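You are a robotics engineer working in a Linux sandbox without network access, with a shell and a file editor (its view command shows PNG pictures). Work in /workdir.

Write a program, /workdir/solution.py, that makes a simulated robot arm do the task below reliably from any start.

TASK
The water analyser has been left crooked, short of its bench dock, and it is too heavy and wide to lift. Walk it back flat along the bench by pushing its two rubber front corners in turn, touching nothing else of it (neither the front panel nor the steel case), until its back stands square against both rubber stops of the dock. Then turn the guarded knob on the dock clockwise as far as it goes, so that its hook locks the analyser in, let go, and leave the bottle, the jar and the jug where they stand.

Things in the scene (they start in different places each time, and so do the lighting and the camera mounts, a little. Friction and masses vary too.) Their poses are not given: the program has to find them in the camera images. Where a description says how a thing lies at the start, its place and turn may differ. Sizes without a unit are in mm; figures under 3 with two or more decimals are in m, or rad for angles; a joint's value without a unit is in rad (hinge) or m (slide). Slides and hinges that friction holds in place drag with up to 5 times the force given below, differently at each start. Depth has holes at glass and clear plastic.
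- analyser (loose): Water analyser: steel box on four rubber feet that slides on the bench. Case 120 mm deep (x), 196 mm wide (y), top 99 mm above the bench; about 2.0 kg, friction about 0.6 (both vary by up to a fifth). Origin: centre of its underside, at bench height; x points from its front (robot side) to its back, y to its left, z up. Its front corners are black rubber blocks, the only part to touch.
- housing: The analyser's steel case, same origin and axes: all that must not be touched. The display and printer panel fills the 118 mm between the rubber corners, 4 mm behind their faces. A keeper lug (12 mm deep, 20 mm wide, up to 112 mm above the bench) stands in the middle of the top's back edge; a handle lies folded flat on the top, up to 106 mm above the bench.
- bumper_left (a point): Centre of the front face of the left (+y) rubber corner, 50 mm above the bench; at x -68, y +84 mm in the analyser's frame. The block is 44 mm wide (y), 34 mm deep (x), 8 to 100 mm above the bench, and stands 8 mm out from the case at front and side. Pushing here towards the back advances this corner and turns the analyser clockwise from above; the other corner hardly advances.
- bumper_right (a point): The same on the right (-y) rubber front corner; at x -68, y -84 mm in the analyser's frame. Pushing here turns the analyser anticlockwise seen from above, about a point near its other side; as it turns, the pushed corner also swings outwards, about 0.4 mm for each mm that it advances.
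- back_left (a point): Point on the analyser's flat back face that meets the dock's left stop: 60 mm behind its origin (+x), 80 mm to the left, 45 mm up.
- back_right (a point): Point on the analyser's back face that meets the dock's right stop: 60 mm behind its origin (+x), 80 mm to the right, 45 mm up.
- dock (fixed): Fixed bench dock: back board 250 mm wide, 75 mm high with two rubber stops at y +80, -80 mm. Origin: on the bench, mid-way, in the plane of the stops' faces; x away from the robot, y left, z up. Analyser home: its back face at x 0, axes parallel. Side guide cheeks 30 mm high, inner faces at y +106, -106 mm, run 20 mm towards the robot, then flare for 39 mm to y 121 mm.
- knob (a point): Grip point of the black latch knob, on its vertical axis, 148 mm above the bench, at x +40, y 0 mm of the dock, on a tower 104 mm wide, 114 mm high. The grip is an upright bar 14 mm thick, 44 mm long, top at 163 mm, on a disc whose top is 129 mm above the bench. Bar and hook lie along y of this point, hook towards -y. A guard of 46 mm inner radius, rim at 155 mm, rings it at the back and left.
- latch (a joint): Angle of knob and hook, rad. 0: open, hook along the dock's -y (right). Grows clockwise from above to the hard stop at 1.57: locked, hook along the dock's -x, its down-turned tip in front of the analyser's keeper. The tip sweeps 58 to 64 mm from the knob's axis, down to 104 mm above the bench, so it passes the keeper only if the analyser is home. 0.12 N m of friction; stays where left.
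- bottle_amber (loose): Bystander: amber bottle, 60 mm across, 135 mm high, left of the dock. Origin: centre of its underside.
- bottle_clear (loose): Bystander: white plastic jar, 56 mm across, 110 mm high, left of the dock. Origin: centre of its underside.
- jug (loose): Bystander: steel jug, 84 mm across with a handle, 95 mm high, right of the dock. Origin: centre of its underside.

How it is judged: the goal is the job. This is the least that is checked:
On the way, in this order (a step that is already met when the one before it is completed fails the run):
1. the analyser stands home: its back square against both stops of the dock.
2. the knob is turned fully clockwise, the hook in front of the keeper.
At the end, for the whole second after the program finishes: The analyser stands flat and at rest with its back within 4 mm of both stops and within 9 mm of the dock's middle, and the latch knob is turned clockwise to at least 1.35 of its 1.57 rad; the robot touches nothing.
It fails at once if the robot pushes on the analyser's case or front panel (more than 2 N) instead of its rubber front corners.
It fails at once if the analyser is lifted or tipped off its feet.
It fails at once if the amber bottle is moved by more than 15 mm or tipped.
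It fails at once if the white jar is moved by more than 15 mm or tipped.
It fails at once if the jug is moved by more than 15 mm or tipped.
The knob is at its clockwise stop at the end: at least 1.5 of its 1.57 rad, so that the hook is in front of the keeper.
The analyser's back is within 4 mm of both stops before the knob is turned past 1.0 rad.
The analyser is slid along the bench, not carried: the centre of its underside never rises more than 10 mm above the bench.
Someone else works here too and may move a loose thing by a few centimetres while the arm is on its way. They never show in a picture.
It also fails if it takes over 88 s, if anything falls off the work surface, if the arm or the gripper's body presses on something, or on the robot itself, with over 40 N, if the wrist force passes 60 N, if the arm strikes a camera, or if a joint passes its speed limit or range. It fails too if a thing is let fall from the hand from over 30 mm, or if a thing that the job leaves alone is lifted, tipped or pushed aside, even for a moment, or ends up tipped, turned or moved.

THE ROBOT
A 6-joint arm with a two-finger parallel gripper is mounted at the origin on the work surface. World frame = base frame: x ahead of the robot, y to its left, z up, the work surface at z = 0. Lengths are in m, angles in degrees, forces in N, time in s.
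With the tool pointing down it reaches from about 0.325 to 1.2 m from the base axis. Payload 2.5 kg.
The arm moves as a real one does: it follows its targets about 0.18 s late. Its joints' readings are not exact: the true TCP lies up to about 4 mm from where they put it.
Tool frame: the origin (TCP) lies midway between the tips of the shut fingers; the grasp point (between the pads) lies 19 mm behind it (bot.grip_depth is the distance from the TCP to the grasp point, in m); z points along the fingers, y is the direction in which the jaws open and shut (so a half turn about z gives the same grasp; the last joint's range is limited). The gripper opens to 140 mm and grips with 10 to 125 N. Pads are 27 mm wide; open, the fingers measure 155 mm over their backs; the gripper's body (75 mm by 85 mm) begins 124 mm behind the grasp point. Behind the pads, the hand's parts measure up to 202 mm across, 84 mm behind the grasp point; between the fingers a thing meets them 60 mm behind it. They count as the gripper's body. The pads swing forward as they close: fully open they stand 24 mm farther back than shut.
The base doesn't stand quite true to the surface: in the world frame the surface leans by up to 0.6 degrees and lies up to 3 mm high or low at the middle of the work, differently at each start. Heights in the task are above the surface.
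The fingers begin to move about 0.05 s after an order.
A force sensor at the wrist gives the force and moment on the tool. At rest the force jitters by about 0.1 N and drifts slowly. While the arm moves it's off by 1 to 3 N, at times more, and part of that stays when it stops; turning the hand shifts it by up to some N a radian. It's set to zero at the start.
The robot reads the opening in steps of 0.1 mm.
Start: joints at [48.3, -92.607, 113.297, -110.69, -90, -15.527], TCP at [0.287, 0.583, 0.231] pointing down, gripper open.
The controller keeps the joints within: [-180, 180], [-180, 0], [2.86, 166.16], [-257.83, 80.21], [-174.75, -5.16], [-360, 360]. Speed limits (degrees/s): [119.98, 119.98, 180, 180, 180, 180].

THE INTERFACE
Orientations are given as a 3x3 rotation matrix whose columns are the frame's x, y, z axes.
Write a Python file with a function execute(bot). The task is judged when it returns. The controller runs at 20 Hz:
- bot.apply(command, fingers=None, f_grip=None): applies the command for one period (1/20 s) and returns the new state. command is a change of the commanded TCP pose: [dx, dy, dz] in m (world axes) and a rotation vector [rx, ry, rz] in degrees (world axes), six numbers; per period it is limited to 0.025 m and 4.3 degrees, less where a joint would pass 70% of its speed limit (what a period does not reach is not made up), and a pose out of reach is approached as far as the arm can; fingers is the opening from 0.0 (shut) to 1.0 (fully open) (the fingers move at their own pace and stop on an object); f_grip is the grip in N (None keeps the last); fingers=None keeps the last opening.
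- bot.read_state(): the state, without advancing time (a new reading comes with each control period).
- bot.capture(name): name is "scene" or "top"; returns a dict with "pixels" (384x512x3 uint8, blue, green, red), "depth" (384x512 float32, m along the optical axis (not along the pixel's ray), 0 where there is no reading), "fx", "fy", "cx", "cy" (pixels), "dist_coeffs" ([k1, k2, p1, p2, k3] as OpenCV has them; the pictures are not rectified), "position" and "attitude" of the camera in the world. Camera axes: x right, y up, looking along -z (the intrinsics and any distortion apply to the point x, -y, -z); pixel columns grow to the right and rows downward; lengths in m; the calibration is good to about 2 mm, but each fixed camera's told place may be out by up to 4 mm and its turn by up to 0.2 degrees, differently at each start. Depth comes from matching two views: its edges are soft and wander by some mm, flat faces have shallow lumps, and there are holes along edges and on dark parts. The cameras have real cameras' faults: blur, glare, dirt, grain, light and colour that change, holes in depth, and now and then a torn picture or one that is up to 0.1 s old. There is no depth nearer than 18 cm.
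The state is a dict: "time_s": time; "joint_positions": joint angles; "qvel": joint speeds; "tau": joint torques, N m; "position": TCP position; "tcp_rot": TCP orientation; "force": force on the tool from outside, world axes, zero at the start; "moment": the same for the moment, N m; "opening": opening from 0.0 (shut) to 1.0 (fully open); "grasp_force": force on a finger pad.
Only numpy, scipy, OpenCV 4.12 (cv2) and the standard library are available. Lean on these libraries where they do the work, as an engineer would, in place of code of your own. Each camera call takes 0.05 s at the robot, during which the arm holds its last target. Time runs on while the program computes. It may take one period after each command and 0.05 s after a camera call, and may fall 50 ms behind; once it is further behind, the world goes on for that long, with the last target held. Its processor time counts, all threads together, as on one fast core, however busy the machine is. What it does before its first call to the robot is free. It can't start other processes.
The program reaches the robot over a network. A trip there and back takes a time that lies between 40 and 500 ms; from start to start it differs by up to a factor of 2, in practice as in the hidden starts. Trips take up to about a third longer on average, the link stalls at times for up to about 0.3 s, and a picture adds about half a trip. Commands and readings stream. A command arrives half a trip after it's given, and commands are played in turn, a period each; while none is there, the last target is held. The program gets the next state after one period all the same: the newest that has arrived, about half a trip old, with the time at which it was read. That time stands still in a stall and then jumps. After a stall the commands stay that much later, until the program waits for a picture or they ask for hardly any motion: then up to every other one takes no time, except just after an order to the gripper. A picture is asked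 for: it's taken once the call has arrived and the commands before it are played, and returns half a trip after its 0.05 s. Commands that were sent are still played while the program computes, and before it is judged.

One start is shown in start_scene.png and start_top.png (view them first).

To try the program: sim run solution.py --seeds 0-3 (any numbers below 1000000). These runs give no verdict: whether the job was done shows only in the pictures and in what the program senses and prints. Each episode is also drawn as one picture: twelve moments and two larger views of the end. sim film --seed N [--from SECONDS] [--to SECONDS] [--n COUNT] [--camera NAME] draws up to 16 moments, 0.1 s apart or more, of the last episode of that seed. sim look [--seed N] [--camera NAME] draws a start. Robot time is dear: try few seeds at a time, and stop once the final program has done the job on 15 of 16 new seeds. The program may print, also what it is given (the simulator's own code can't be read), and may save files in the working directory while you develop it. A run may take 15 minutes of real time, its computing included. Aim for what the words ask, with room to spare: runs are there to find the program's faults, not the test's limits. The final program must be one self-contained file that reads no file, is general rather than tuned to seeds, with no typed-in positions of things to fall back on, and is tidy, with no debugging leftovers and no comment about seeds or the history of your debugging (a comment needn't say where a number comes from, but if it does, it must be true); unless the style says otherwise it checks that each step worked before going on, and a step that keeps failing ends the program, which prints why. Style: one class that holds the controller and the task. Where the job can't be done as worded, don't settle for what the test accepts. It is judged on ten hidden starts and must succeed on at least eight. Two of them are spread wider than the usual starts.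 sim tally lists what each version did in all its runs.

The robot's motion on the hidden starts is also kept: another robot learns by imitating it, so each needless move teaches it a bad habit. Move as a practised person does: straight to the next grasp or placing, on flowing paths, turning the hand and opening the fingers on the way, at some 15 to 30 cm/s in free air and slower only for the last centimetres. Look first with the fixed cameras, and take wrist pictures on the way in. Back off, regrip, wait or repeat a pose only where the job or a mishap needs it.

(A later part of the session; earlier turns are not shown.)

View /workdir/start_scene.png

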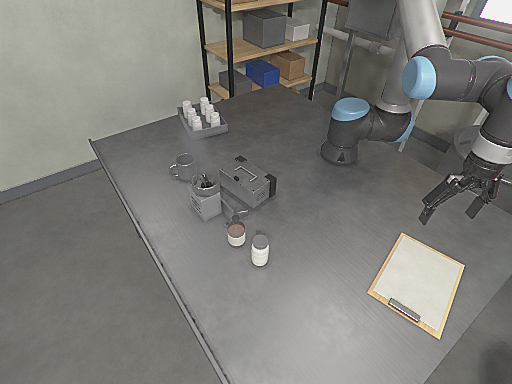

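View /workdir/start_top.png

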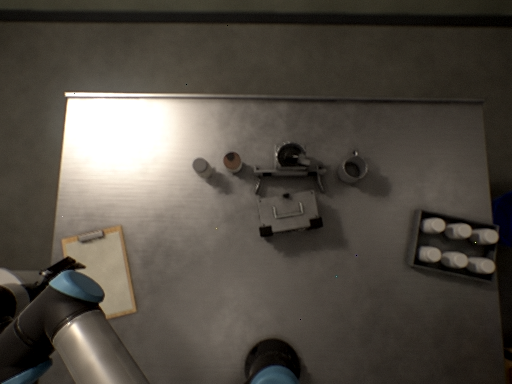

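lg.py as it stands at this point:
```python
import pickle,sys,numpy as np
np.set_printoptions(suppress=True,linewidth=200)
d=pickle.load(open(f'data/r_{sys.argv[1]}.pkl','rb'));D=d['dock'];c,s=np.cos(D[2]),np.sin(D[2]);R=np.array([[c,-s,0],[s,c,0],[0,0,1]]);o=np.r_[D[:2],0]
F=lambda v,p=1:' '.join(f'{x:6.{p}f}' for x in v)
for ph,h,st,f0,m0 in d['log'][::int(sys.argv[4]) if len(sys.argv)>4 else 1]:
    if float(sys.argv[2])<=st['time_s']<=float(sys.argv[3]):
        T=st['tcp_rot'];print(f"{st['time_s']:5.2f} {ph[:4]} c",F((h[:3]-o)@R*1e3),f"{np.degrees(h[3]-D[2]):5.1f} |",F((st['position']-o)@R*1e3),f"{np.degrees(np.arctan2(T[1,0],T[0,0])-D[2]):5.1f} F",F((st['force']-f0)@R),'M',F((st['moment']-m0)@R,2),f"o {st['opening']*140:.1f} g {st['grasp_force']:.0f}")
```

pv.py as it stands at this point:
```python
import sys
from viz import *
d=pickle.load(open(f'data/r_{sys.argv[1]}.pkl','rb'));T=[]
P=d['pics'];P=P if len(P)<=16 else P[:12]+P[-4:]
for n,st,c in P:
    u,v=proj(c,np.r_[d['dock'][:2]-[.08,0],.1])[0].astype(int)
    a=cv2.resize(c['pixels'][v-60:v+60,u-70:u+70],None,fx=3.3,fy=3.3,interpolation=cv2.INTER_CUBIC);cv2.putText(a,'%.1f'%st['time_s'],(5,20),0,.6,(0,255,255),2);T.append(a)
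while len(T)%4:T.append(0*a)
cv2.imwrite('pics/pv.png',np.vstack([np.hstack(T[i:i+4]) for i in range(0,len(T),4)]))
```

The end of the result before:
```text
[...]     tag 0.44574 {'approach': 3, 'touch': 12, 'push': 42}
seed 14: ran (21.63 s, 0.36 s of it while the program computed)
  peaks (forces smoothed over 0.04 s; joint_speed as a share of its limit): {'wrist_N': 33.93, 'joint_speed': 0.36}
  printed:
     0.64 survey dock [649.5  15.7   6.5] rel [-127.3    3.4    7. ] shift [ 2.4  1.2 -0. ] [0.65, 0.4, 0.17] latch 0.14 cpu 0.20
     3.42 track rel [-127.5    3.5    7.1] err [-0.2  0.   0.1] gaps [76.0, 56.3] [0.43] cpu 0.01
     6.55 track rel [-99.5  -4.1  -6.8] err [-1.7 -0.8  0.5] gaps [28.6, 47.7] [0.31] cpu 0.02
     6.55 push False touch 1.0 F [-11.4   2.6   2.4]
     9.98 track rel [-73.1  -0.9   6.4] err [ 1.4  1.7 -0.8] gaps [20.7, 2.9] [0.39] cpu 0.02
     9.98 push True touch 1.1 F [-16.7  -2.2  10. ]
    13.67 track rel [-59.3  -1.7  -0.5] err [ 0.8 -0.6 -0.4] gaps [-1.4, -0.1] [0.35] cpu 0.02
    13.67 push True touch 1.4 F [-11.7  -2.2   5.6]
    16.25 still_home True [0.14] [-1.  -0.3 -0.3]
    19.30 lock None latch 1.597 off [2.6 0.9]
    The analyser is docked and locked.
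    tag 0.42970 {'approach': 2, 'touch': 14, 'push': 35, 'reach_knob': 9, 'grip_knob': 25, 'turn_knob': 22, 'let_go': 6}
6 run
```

```bash
cd /workdir; python3 lg.py 0.41645 4.9 5.8; echo; python3 lg.py 0.41645 7.3 8.2; echo; python3 lg.py 0.41645 24.0 24.8; echo; python3 lg.py 0.44574 5.1 5.8; echo; python3 lg.py 0.44574 21.5 22.8 2; echo; python3 lg.py 0.42970 16.5 17.4; python3 lg.py 0.41548 20.5 21.3; python3 pv.py 0.41645
```

View /workdir/pics/pv.png

```text
 4.90 touc c -236.0  -71.5   44.2 -13.4 | -238.8  -70.8   43.7 -13.4 F   -0.3    0.8    0.1 M   0.09  -0.00   0.03 o 0.0 g 0
 4.94 touc c -235.3  -71.7   44.3 -13.4 | -238.1  -71.0   43.8 -13.4 F   -0.2    1.1    0.3 M   0.08   0.00   0.02 o 0.0 g 0
 5.00 touc c -234.5  -71.9   44.4 -13.4 | -237.2  -71.2   43.9 -13.4 F    0.1    0.6    0.3 M   0.08   0.02   0.03 o 0.0 g 0
 5.04 touc c -233.7  -72.0   44.6 -13.4 | -236.6  -71.4   44.1 -13.4 F   -0.1    0.9    0.2 M   0.08   0.01   0.02 o 0.0 g 0
 5.10 touc c -232.9  -72.2   44.7 -13.4 | -235.7  -71.6   44.2 -13.4 F   -0.4    0.5    0.1 M   0.09   0.01   0.03 o 0.0 g 0
 5.15 touc c -232.1  -72.4   44.9 -13.4 | -234.9  -71.8   44.4 -13.4 F   -0.3    1.0    0.3 M   0.07   0.01   0.03 o 0.0 g 0
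 5.19 touc c -231.4  -72.6   45.0 -13.4 | -234.2  -71.9   44.5 -13.4 F   -0.6    0.9    0.2 M   0.08   0.01   0.03 o 0.0 g 0
 5.25 touc c -230.6  -72.8   45.2 -13.4 | -233.3  -72.1   44.7 -13.4 F   -0.1    0.8    0.3 M   0.08   0.01   0.03 o 0.0 g 0
 5.30 touc c -229.8  -73.0   45.3 -13.4 | -232.7  -72.3   44.7 -13.3 F   -5.8    2.0    1.6 M   0.49   1.84   0.03 o 0.0 g 3
 5.35 push c -229.0  -73.1   45.4 -13.4 | -232.3  -72.4   44.5 -13.3 F  -14.7    3.7    9.2 M   0.95   4.46   0.01 o 0.0 g 7
 5.40 push c -228.5  -73.5   45.4 -13.2 | -232.0  -72.4   44.4 -13.3 F  -27.0    5.6   20.3 M   1.45   7.92  -0.06 o 0.0 g 14
 5.45 push c -226.8  -74.6   45.5 -12.6 | -231.7  -72.5   44.3 -13.3 F  -30.1    4.5   24.9 M   0.98   8.51  -0.19 o 0.0 g 15
 5.50 push c -232.0  -72.4   45.0 -12.6 | -230.8  -73.0   44.4 -13.2 F  -23.8    2.3   16.4 M   0.30   7.09  -0.26 o 0.0 g 12
 5.77 touc c -232.0  -72.4   45.0 -12.6 | -231.6  -72.6   45.0 -12.6 F   -0.2    0.9    0.1 M   0.07   0.03   0.03 o -0.0 g 0

 7.32 touc c -192.7   94.7   43.4 -13.1 | -195.9   95.3   43.1 -13.1 F   -0.4    0.5    0.4 M   0.09  -0.03   0.04 o -0.0 g 0
 7.37 touc c -191.9   94.5   43.6 -13.1 | -194.9   95.1   43.1 -13.1 F   -0.1    0.5    0.4 M   0.07  -0.01   0.02 o -0.0 g 0
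 7.42 touc c -191.1   94.4   43.7 -13.1 | -194.0   95.0   43.2 -13.1 F    0.3    0.3    0.5 M   0.08   0.01   0.02 o -0.0 g 0
 7.47 touc c -190.4   94.2   43.9 -13.1 | -193.2   94.8   43.4 -13.1 F   -1.5    0.9    0.6 M   0.21   0.61   0.04 o -0.0 g 1
 7.52 touc c -189.6   94.0   44.0 -13.1 | -192.8   94.7   43.3 -13.1 F   -9.2    3.0    4.4 M   0.85   2.94   0.06 o -0.0 g 5
 7.57 push c -188.8   93.8   44.2 -13.1 | -192.4   94.6   43.2 -13.1 F  -17.9    4.4   11.3 M   1.25   5.52   0.03 o 0.0 g 9
 7.62 push c -188.3   93.9   44.2 -13.3 | -192.1   94.6   43.1 -13.1 F  -20.3    6.0   13.7 M   1.78   6.01   0.14 o 0.0 g 10
 7.67 push c -186.7   94.0   44.2 -13.7 | -191.3   94.5   43.3 -13.1 F  -14.2    7.3    6.0 M   2.39   4.50   0.32 o -0.0 g 8
 7.72 push c -184.2   94.1   44.3 -14.4 | -190.5   94.4   43.4 -13.2 F  -13.0    7.6    3.9 M   2.51   4.21   0.36 o -0.0 g 7
 7.77 push c -182.0   94.2   44.3 -15.0 | -189.4   94.4   43.4 -13.4 F  -12.9    7.6    3.6 M   2.47   4.26   0.34 o -0.0 g 7
 7.82 push c -180.4   94.3   44.3 -15.5 | -188.0   94.4   43.4 -13.8 F  -12.1    7.6    2.5 M   2.34   4.02   0.32 o -0.0 g 7
 7.87 push c -179.2   94.4   44.3 -15.8 | -186.2   94.4   43.5 -14.2 F  -10.6    6.8    1.2 M   2.15   3.74   0.28 o -0.0 g 6
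 7.92 push c -178.2   94.4   44.3 -16.1 | -184.4   94.5   43.5 -14.7 F  -10.4    6.1    1.1 M   2.01   3.60   0.24 o -0.0 g 6
 7.97 push c -177.7   94.4   44.3 -16.2 | -182.8   94.5   43.5 -15.1 F  -10.4    6.3    0.9 M   1.93   3.54   0.23 o -0.0 g 6
 8.02 push c -177.7   94.4   44.3 -16.2 | -181.5   94.6   43.5 -15.5 F  -10.0    5.6    0.5 M   1.89   3.53   0.21 o -0.0 g 6
 8.06 push c -177.7   94.4   44.3 -16.2 | -180.6   94.6   43.5 -15.7 F  -10.3    5.6    0.7 M   1.88   3.49   0.21 o -0.0 g 6
 8.12 push c -177.7   94.4   44.3 -16.2 | -179.8   94.6   43.5 -15.9 F  -10.5    5.8    1.0 M   1.85   3.56   0.20 o -0.0 g 6

24.01 touc c -220.6  -69.8   43.3 -19.0 | -223.9  -68.4   43.1 -19.0 F   -0.0    0.4    0.2 M   0.10  -0.01   0.02 o 0.0 g 0
24.06 touc c -219.9  -70.1   43.4 -19.0 | -222.9  -68.9   43.1 -19.0 F    0.1    0.9    0.0 M   0.10  -0.00   0.03 o 0.0 g 0
24.10 touc c -219.1  -70.3   43.6 -19.0 | -222.1  -69.2   43.1 -19.0 F   -0.3    0.7    0.1 M   0.10   0.00   0.01 o 0.0 g 0
24.16 touc c -218.3  -70.6   43.7 -19.0 | -221.1  -69.6   43.3 -19.0 F   -0.4    0.8    0.3 M   0.11   0.00   0.02 o 0.0 g 0
24.21 touc c -217.6  -70.9   43.9 -19.0 | -220.3  -69.9   43.4 -19.0 F   -0.3    0.7    0.3 M   0.12  -0.01   0.04 o 0.0 g 0
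24.26 touc c -216.8  -71.1   44.0 -19.0 | -219.5  -70.2   43.5 -19.0 F   -0.2    0.6    0.4 M   0.12  -0.01   0.03 o 0.0 g 0
24.31 touc c -216.1  -71.4   44.2 -19.0 | -218.8  -70.4   43.6 -19.0 F   -3.5    1.7    0.8 M   0.53   1.14   0.05 o 0.0 g 2
24.36 push c -215.3  -71.7   44.3 -19.0 | -218.4  -70.6   43.5 -19.0 F  -11.0    4.4    6.9 M   1.26   3.45   0.03 o 0.0 g 6
24.40 push c -214.6  -71.9   44.3 -18.9 | -218.2  -70.7   43.4 -19.0 F  -20.2    6.5   14.7 M   1.87   5.98  -0.02 o 0.0 g 10
24.46 push c -212.6  -72.5   44.3 -18.4 | -217.8  -70.8   43.2 -19.0 F  -34.5    9.9   28.5 M   2.68  10.07  -0.12 o 0.0 g 18
24.51 push c -209.5  -73.4   44.4 -17.6 | -217.2  -71.1   43.2 -18.9 F  -27.9    4.5   22.3 M   0.89   8.27  -0.37 o 0.0 g 14
24.56 push c -217.8  -70.8   43.9 -17.6 | -215.9  -71.7   43.3 -18.6 F  -28.2    1.8   20.6 M  -0.09   8.26  -0.57 o 0.0 g 13
24.76 touc c -217.8  -70.8   43.9 -17.6 | -216.6  -71.2   43.9 -17.8 F    0.0    1.0    0.5 M   0.11   0.03   0.03 o -0.0 g 0

 5.12 touc c -245.6  -49.8   44.6 -17.0 | -248.5  -48.9   44.1 -17.0 F    0.5   -0.4    0.2 M   0.09  -0.00   0.02 o 0.0 g 0
 5.16 touc c -244.9  -50.0   44.7 -17.0 | -247.8  -49.1   44.2 -17.0 F    0.8   -0.1    0.5 M   0.08   0.00   0.03 o 0.0 g 0
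 5.21 touc c -244.1  -50.2   44.9 -17.0 | -247.0  -49.3   44.3 -17.0 F    0.4    0.0    0.3 M   0.09   0.00   0.03 o 0.0 g 0
 5.26 touc c -243.3  -50.5   45.0 -17.0 | -246.3  -49.6   44.5 -17.0 F    0.1   -0.1    0.3 M   0.10   0.00   0.02 o 0.0 g 0
 5.32 touc c -242.6  -50.7   45.2 -17.0 | -245.4  -49.8   44.6 -17.0 F   -0.6    0.1    0.6 M   0.22   0.43   0.02 o 0.0 g 1
 5.36 touc c -241.8  -50.9   45.3 -17.0 | -245.0  -50.0   44.6 -17.0 F   -6.8    1.7    3.2 M   0.79   2.30   0.02 o 0.0 g 4
 5.42 push c -241.0  -51.2   45.4 -17.0 | -244.6  -50.1   44.4 -16.9 F  -18.1    4.6   12.6 M   1.52   5.54  -0.01 o 0.0 g 10
 5.46 push c -240.5  -51.5   45.4 -16.8 | -244.4  -50.2   44.3 -16.9 F  -28.0    6.8   21.8 M   2.06   8.35  -0.06 o 0.0 g 15
 5.52 push c -239.0  -52.6   45.5 -16.2 | -243.7  -50.5   44.4 -16.9 F  -20.4    2.2   14.2 M   0.62   6.31  -0.25 o 0.0 g 10
 5.56 push c -244.4  -50.2   45.0 -16.2 | -243.1  -50.8   44.4 -16.9 F  -19.0    1.5   11.6 M   0.47   6.01  -0.26 o 0.0 g 10

21.51 touc c -176.8  109.2   43.7 -18.5 | -181.4  110.6   43.1 -18.5 F    0.7   -0.6   -0.0 M   0.09  -0.02   0.03 o -0.0 g 0
21.51 touc c -175.3  108.7   44.0 -18.5 | -181.4  110.6   43.1 -18.5 F    0.7   -0.6   -0.0 M   0.09  -0.02   0.03 o -0.0 g 0
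21.79 touc c -173.8  108.2   44.3 -18.5 | -178.0  109.6   43.5 -18.5 F   -1.5    0.5    0.7 M   0.38   0.65   0.04 o -0.0 g 1
21.89 touc c -172.3  107.7   44.6 -18.5 | -177.9  109.6   43.4 -18.5 F   -2.8    0.9    1.7 M   0.53   1.09   0.04 o -0.0 g 2
21.99 push c -170.7  107.2   44.9 -18.5 | -177.5  109.4   43.4 -18.5 F  -10.0    3.5    5.7 M   1.30   3.31   0.06 o -0.0 g 6
22.09 push c -168.4  107.1   44.9 -19.2 | -176.9  109.3   43.3 -18.5 F  -14.3    6.7    8.5 M   2.36   4.69   0.18 o -0.0 g 8
22.20 push c -164.3  106.8   45.0 -20.3 | -175.3  108.8   43.6 -18.5 F   -7.2    7.3   -0.9 M   2.85   2.98   0.39 o -0.0 g 5
22.29 push c -161.9  106.6   44.9 -21.0 | -173.9  108.3   43.8 -18.5 F   -5.0    7.2   -4.5 M   2.85   2.28   0.44 o -0.0 g 4
22.40 push c -161.4  106.6   44.9 -21.1 | -172.3  107.6   43.9 -18.6 F   -4.5    4.1   -4.9 M   1.83   2.19   0.23 o -0.0 g 3
22.49 push c -161.4  106.6   44.9 -21.1 | -170.1  107.3   43.9 -19.1 F   -4.6    4.3   -5.7 M   1.78   2.14   0.22 o -0.0 g 3

16.50 grip c   41.4    0.0  140.0  82.0 |   41.4    0.0  140.1  82.0 F    0.4   -0.2    0.1 M  -0.00   0.00   0.01 o 20.4 g 0
16.55 grip c   41.4   -0.0  140.0  82.0 |   41.4    0.0  140.1  82.0 F    0.5    0.1    0.2 M  -0.00   0.01   0.00 o 18.4 g 0
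16.60 grip c   41.4   -0.0  140.0  82.0 |   41.3    0.0  140.0  82.0 F   -4.5    1.0    4.4 M   0.31   1.71   0.06 o 16.9 g 2
16.65 grip c   41.4   -0.0  140.0  82.0 |   41.0    0.1  140.0  82.0 F  -11.3    2.9   11.5 M   1.03   4.22   0.13 o 15.4 g 6
16.70 grip c   41.4    0.0  140.0  82.0 |   40.7    0.2  140.0  82.0 F  -17.9    4.5   16.6 M   1.58   6.51   0.01 o 13.7 g 9
16.75 grip c   41.3    0.0  140.0  82.0 |   40.7    0.3  140.1  82.0 F  -17.7    4.6   17.5 M   1.55   6.35   0.01 o 12.7 g 28
16.80 grip c   41.1    0.1  140.1  82.0 |   40.6    0.3  140.2  82.0 F  -17.4    4.5   17.4 M   1.51   6.27   0.01 o 12.2 g 40
16.85 grip c   40.9    0.1  140.1  82.0 |   40.6    0.3  140.2  82.0 F  -16.2    4.0   15.9 M   1.39   5.81   0.01 o 12.2 g 39
16.90 grip c   40.7    0.2  140.2  82.0 |   40.6    0.3  140.2  82.0 F  -14.3    3.3   14.3 M   1.22   5.18   0.02 o 12.2 g 39
16.95 turn c   40.6    0.2  140.2  82.0 |   40.5    0.3  140.2  82.0 F  -12.2    2.9   11.9 M   1.02   4.42   0.02 o 12.2 g 39
17.00 turn c   40.4    0.2  140.2  81.7 |   40.5    0.3  140.2  82.0 F   -9.8    2.3    9.7 M   0.81   3.59   0.02 o 12.2 g 39
17.05 turn c   40.3    0.3  140.3  81.1 |   40.4    0.3  140.2  82.0 F   -7.5    1.8    7.4 M   0.60   2.78   0.06 o 12.2 g 39
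17.10 turn c   40.2    0.3  140.3  80.3 |   40.3    0.3  140.2  81.8 F   -5.4    1.2    5.3 M   0.37   2.00   0.18 o 12.2 g 39
17.15 turn c   40.1    0.3  140.3  79.1 |   40.3    0.3  140.3  81.5 F   -2.9    0.5    3.3 M   0.16   1.17   0.19 o 12.1 g 39
17.20 turn c   40.1    0.3  140.3  77.7 |   40.3    0.3  140.3  81.0 F   -0.7   -0.0    1.0 M  -0.04   0.36   0.20 o 12.1 g 39
17.25 turn c   40.1    0.3  140.3  76.0 |   40.3    0.3  140.3  80.2 F    1.2   -0.2   -1.1 M  -0.22  -0.41   0.21 o 12.1 g 39
17.30 turn c   40.0    0.3  140.3  74.0 |   40.3    0.3  140.3  79.2 F    3.6   -0.6   -3.3 M  -0.36  -1.18   0.22 o 12.1 g 39
17.35 turn c   40.0    0.3  140.3  71.7 |   40.3    0.2  140.3  77.9 F    5.6   -1.2   -4.7 M  -0.51  -1.92   0.24 o 12.1 g 39
17.40 turn c   40.1    0.3  140.3  69.1 |   40.4    0.2  140.3  76.3 F    8.1   -1.2   -6.3 M  -0.64  -2.62   0.24 o 12.1 g 39
20.50 turn c   40.8   -0.9  140.0   1.8 |   41.0   -1.0  140.2   6.7 F   -1.6   -4.1    2.9 M  -1.37   0.27   0.20 o 12.1 g 39
20.56 turn c   40.8   -0.9  140.0   1.2 |   41.0   -1.1  140.2   4.9 F   -0.9   -3.8    2.7 M  -1.26   0.30   0.20 o 12.1 g 39
20.61 turn c   40.8   -1.0  140.0   0.6 |   41.0   -1.1  140.2   3.8 F   -1.1   -3.3    2.9 M  -1.17   0.29   0.21 o 12.1 g 39
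20.66 turn c   40.8   -1.0  140.0   0.1 |   41.0   -1.2  140.2   2.8 F   -1.4   -3.5    2.4 M  -1.06   0.27   0.20 o 12.1 g 39
20.70 turn c   40.8   -1.1  140.0  -0.5 |   41.0   -1.2  140.2   2.2 F   -1.9   -3.3    2.3 M  -0.98   0.22   0.20 o 12.1 g 39
20.76 turn c   40.8   -1.1  140.0  -1.1 |   41.0   -1.2  140.2   1.4 F   -1.4   -3.0    2.1 M  -0.86   0.17   0.20 o 12.1 g 39
20.80 turn c   40.8   -1.2  140.0  -1.7 |   41.0   -1.2  140.2   0.8 F   -0.9   -2.6    1.8 M  -0.79   0.12   0.20 o 12.1 g 39
20.86 turn c   40.8   -1.2  140.0  -2.2 |   41.0   -1.3  140.2   0.1 F   -0.6   -2.3    1.9 M  -0.70   0.05   0.20 o 12.1 g 39
20.90 turn c   40.8   -1.2  140.0  -2.8 |   41.0   -1.3  140.2  -0.4 F   -0.5   -1.9    2.0 M  -0.62  -0.02   0.21 o 12.1 g 39
20.95 turn c   40.8   -1.3  140.1  -3.4 |   41.0   -1.3  140.2  -1.0 F   -0.2   -1.6    2.3 M  -0.52  -0.03   0.38 o 12.1 g 40
21.01 turn c   40.8   -1.3  140.1  -4.0 |   41.0   -1.3  140.2  -1.6 F   -0.5   -1.1    2.0 M  -0.44  -0.02   0.62 o 12.1 g 43
21.06 turn c   40.8   -1.3  140.1  -4.5 |   41.0   -1.3  140.3  -2.2 F   -0.8   -1.1    2.2 M  -0.38  -0.00   0.81 o 12.1 g 46
21.11 turn c   40.8   -1.3  140.1  -5.1 |   41.0   -1.3  140.3  -2.8 F   -0.9   -0.8    2.6 M  -0.31   0.03   1.00 o 12.2 g 49
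21.16 turn c   40.8   -1.4  140.1  -5.7 |   41.0   -1.3  140.3  -3.3 F   -0.6   -0.8    2.9 M  -0.26   0.07   1.19 o 12.2 g 53
21.21 let_ c   40.8   -1.4  140.1  -6.2 |   41.0   -1.4  140.3  -3.9 F   -0.6   -0.6    3.1 M  -0.21   0.12   1.37 o 12.2 g 57
21.25 let_ c   40.8   -1.4  140.1  -6.2 |   41.0   -1.4  140.3  -4.4 F   -1.1   -0.5    3.4 M  -0.19   0.16   1.54 o 12.2 g 60
```

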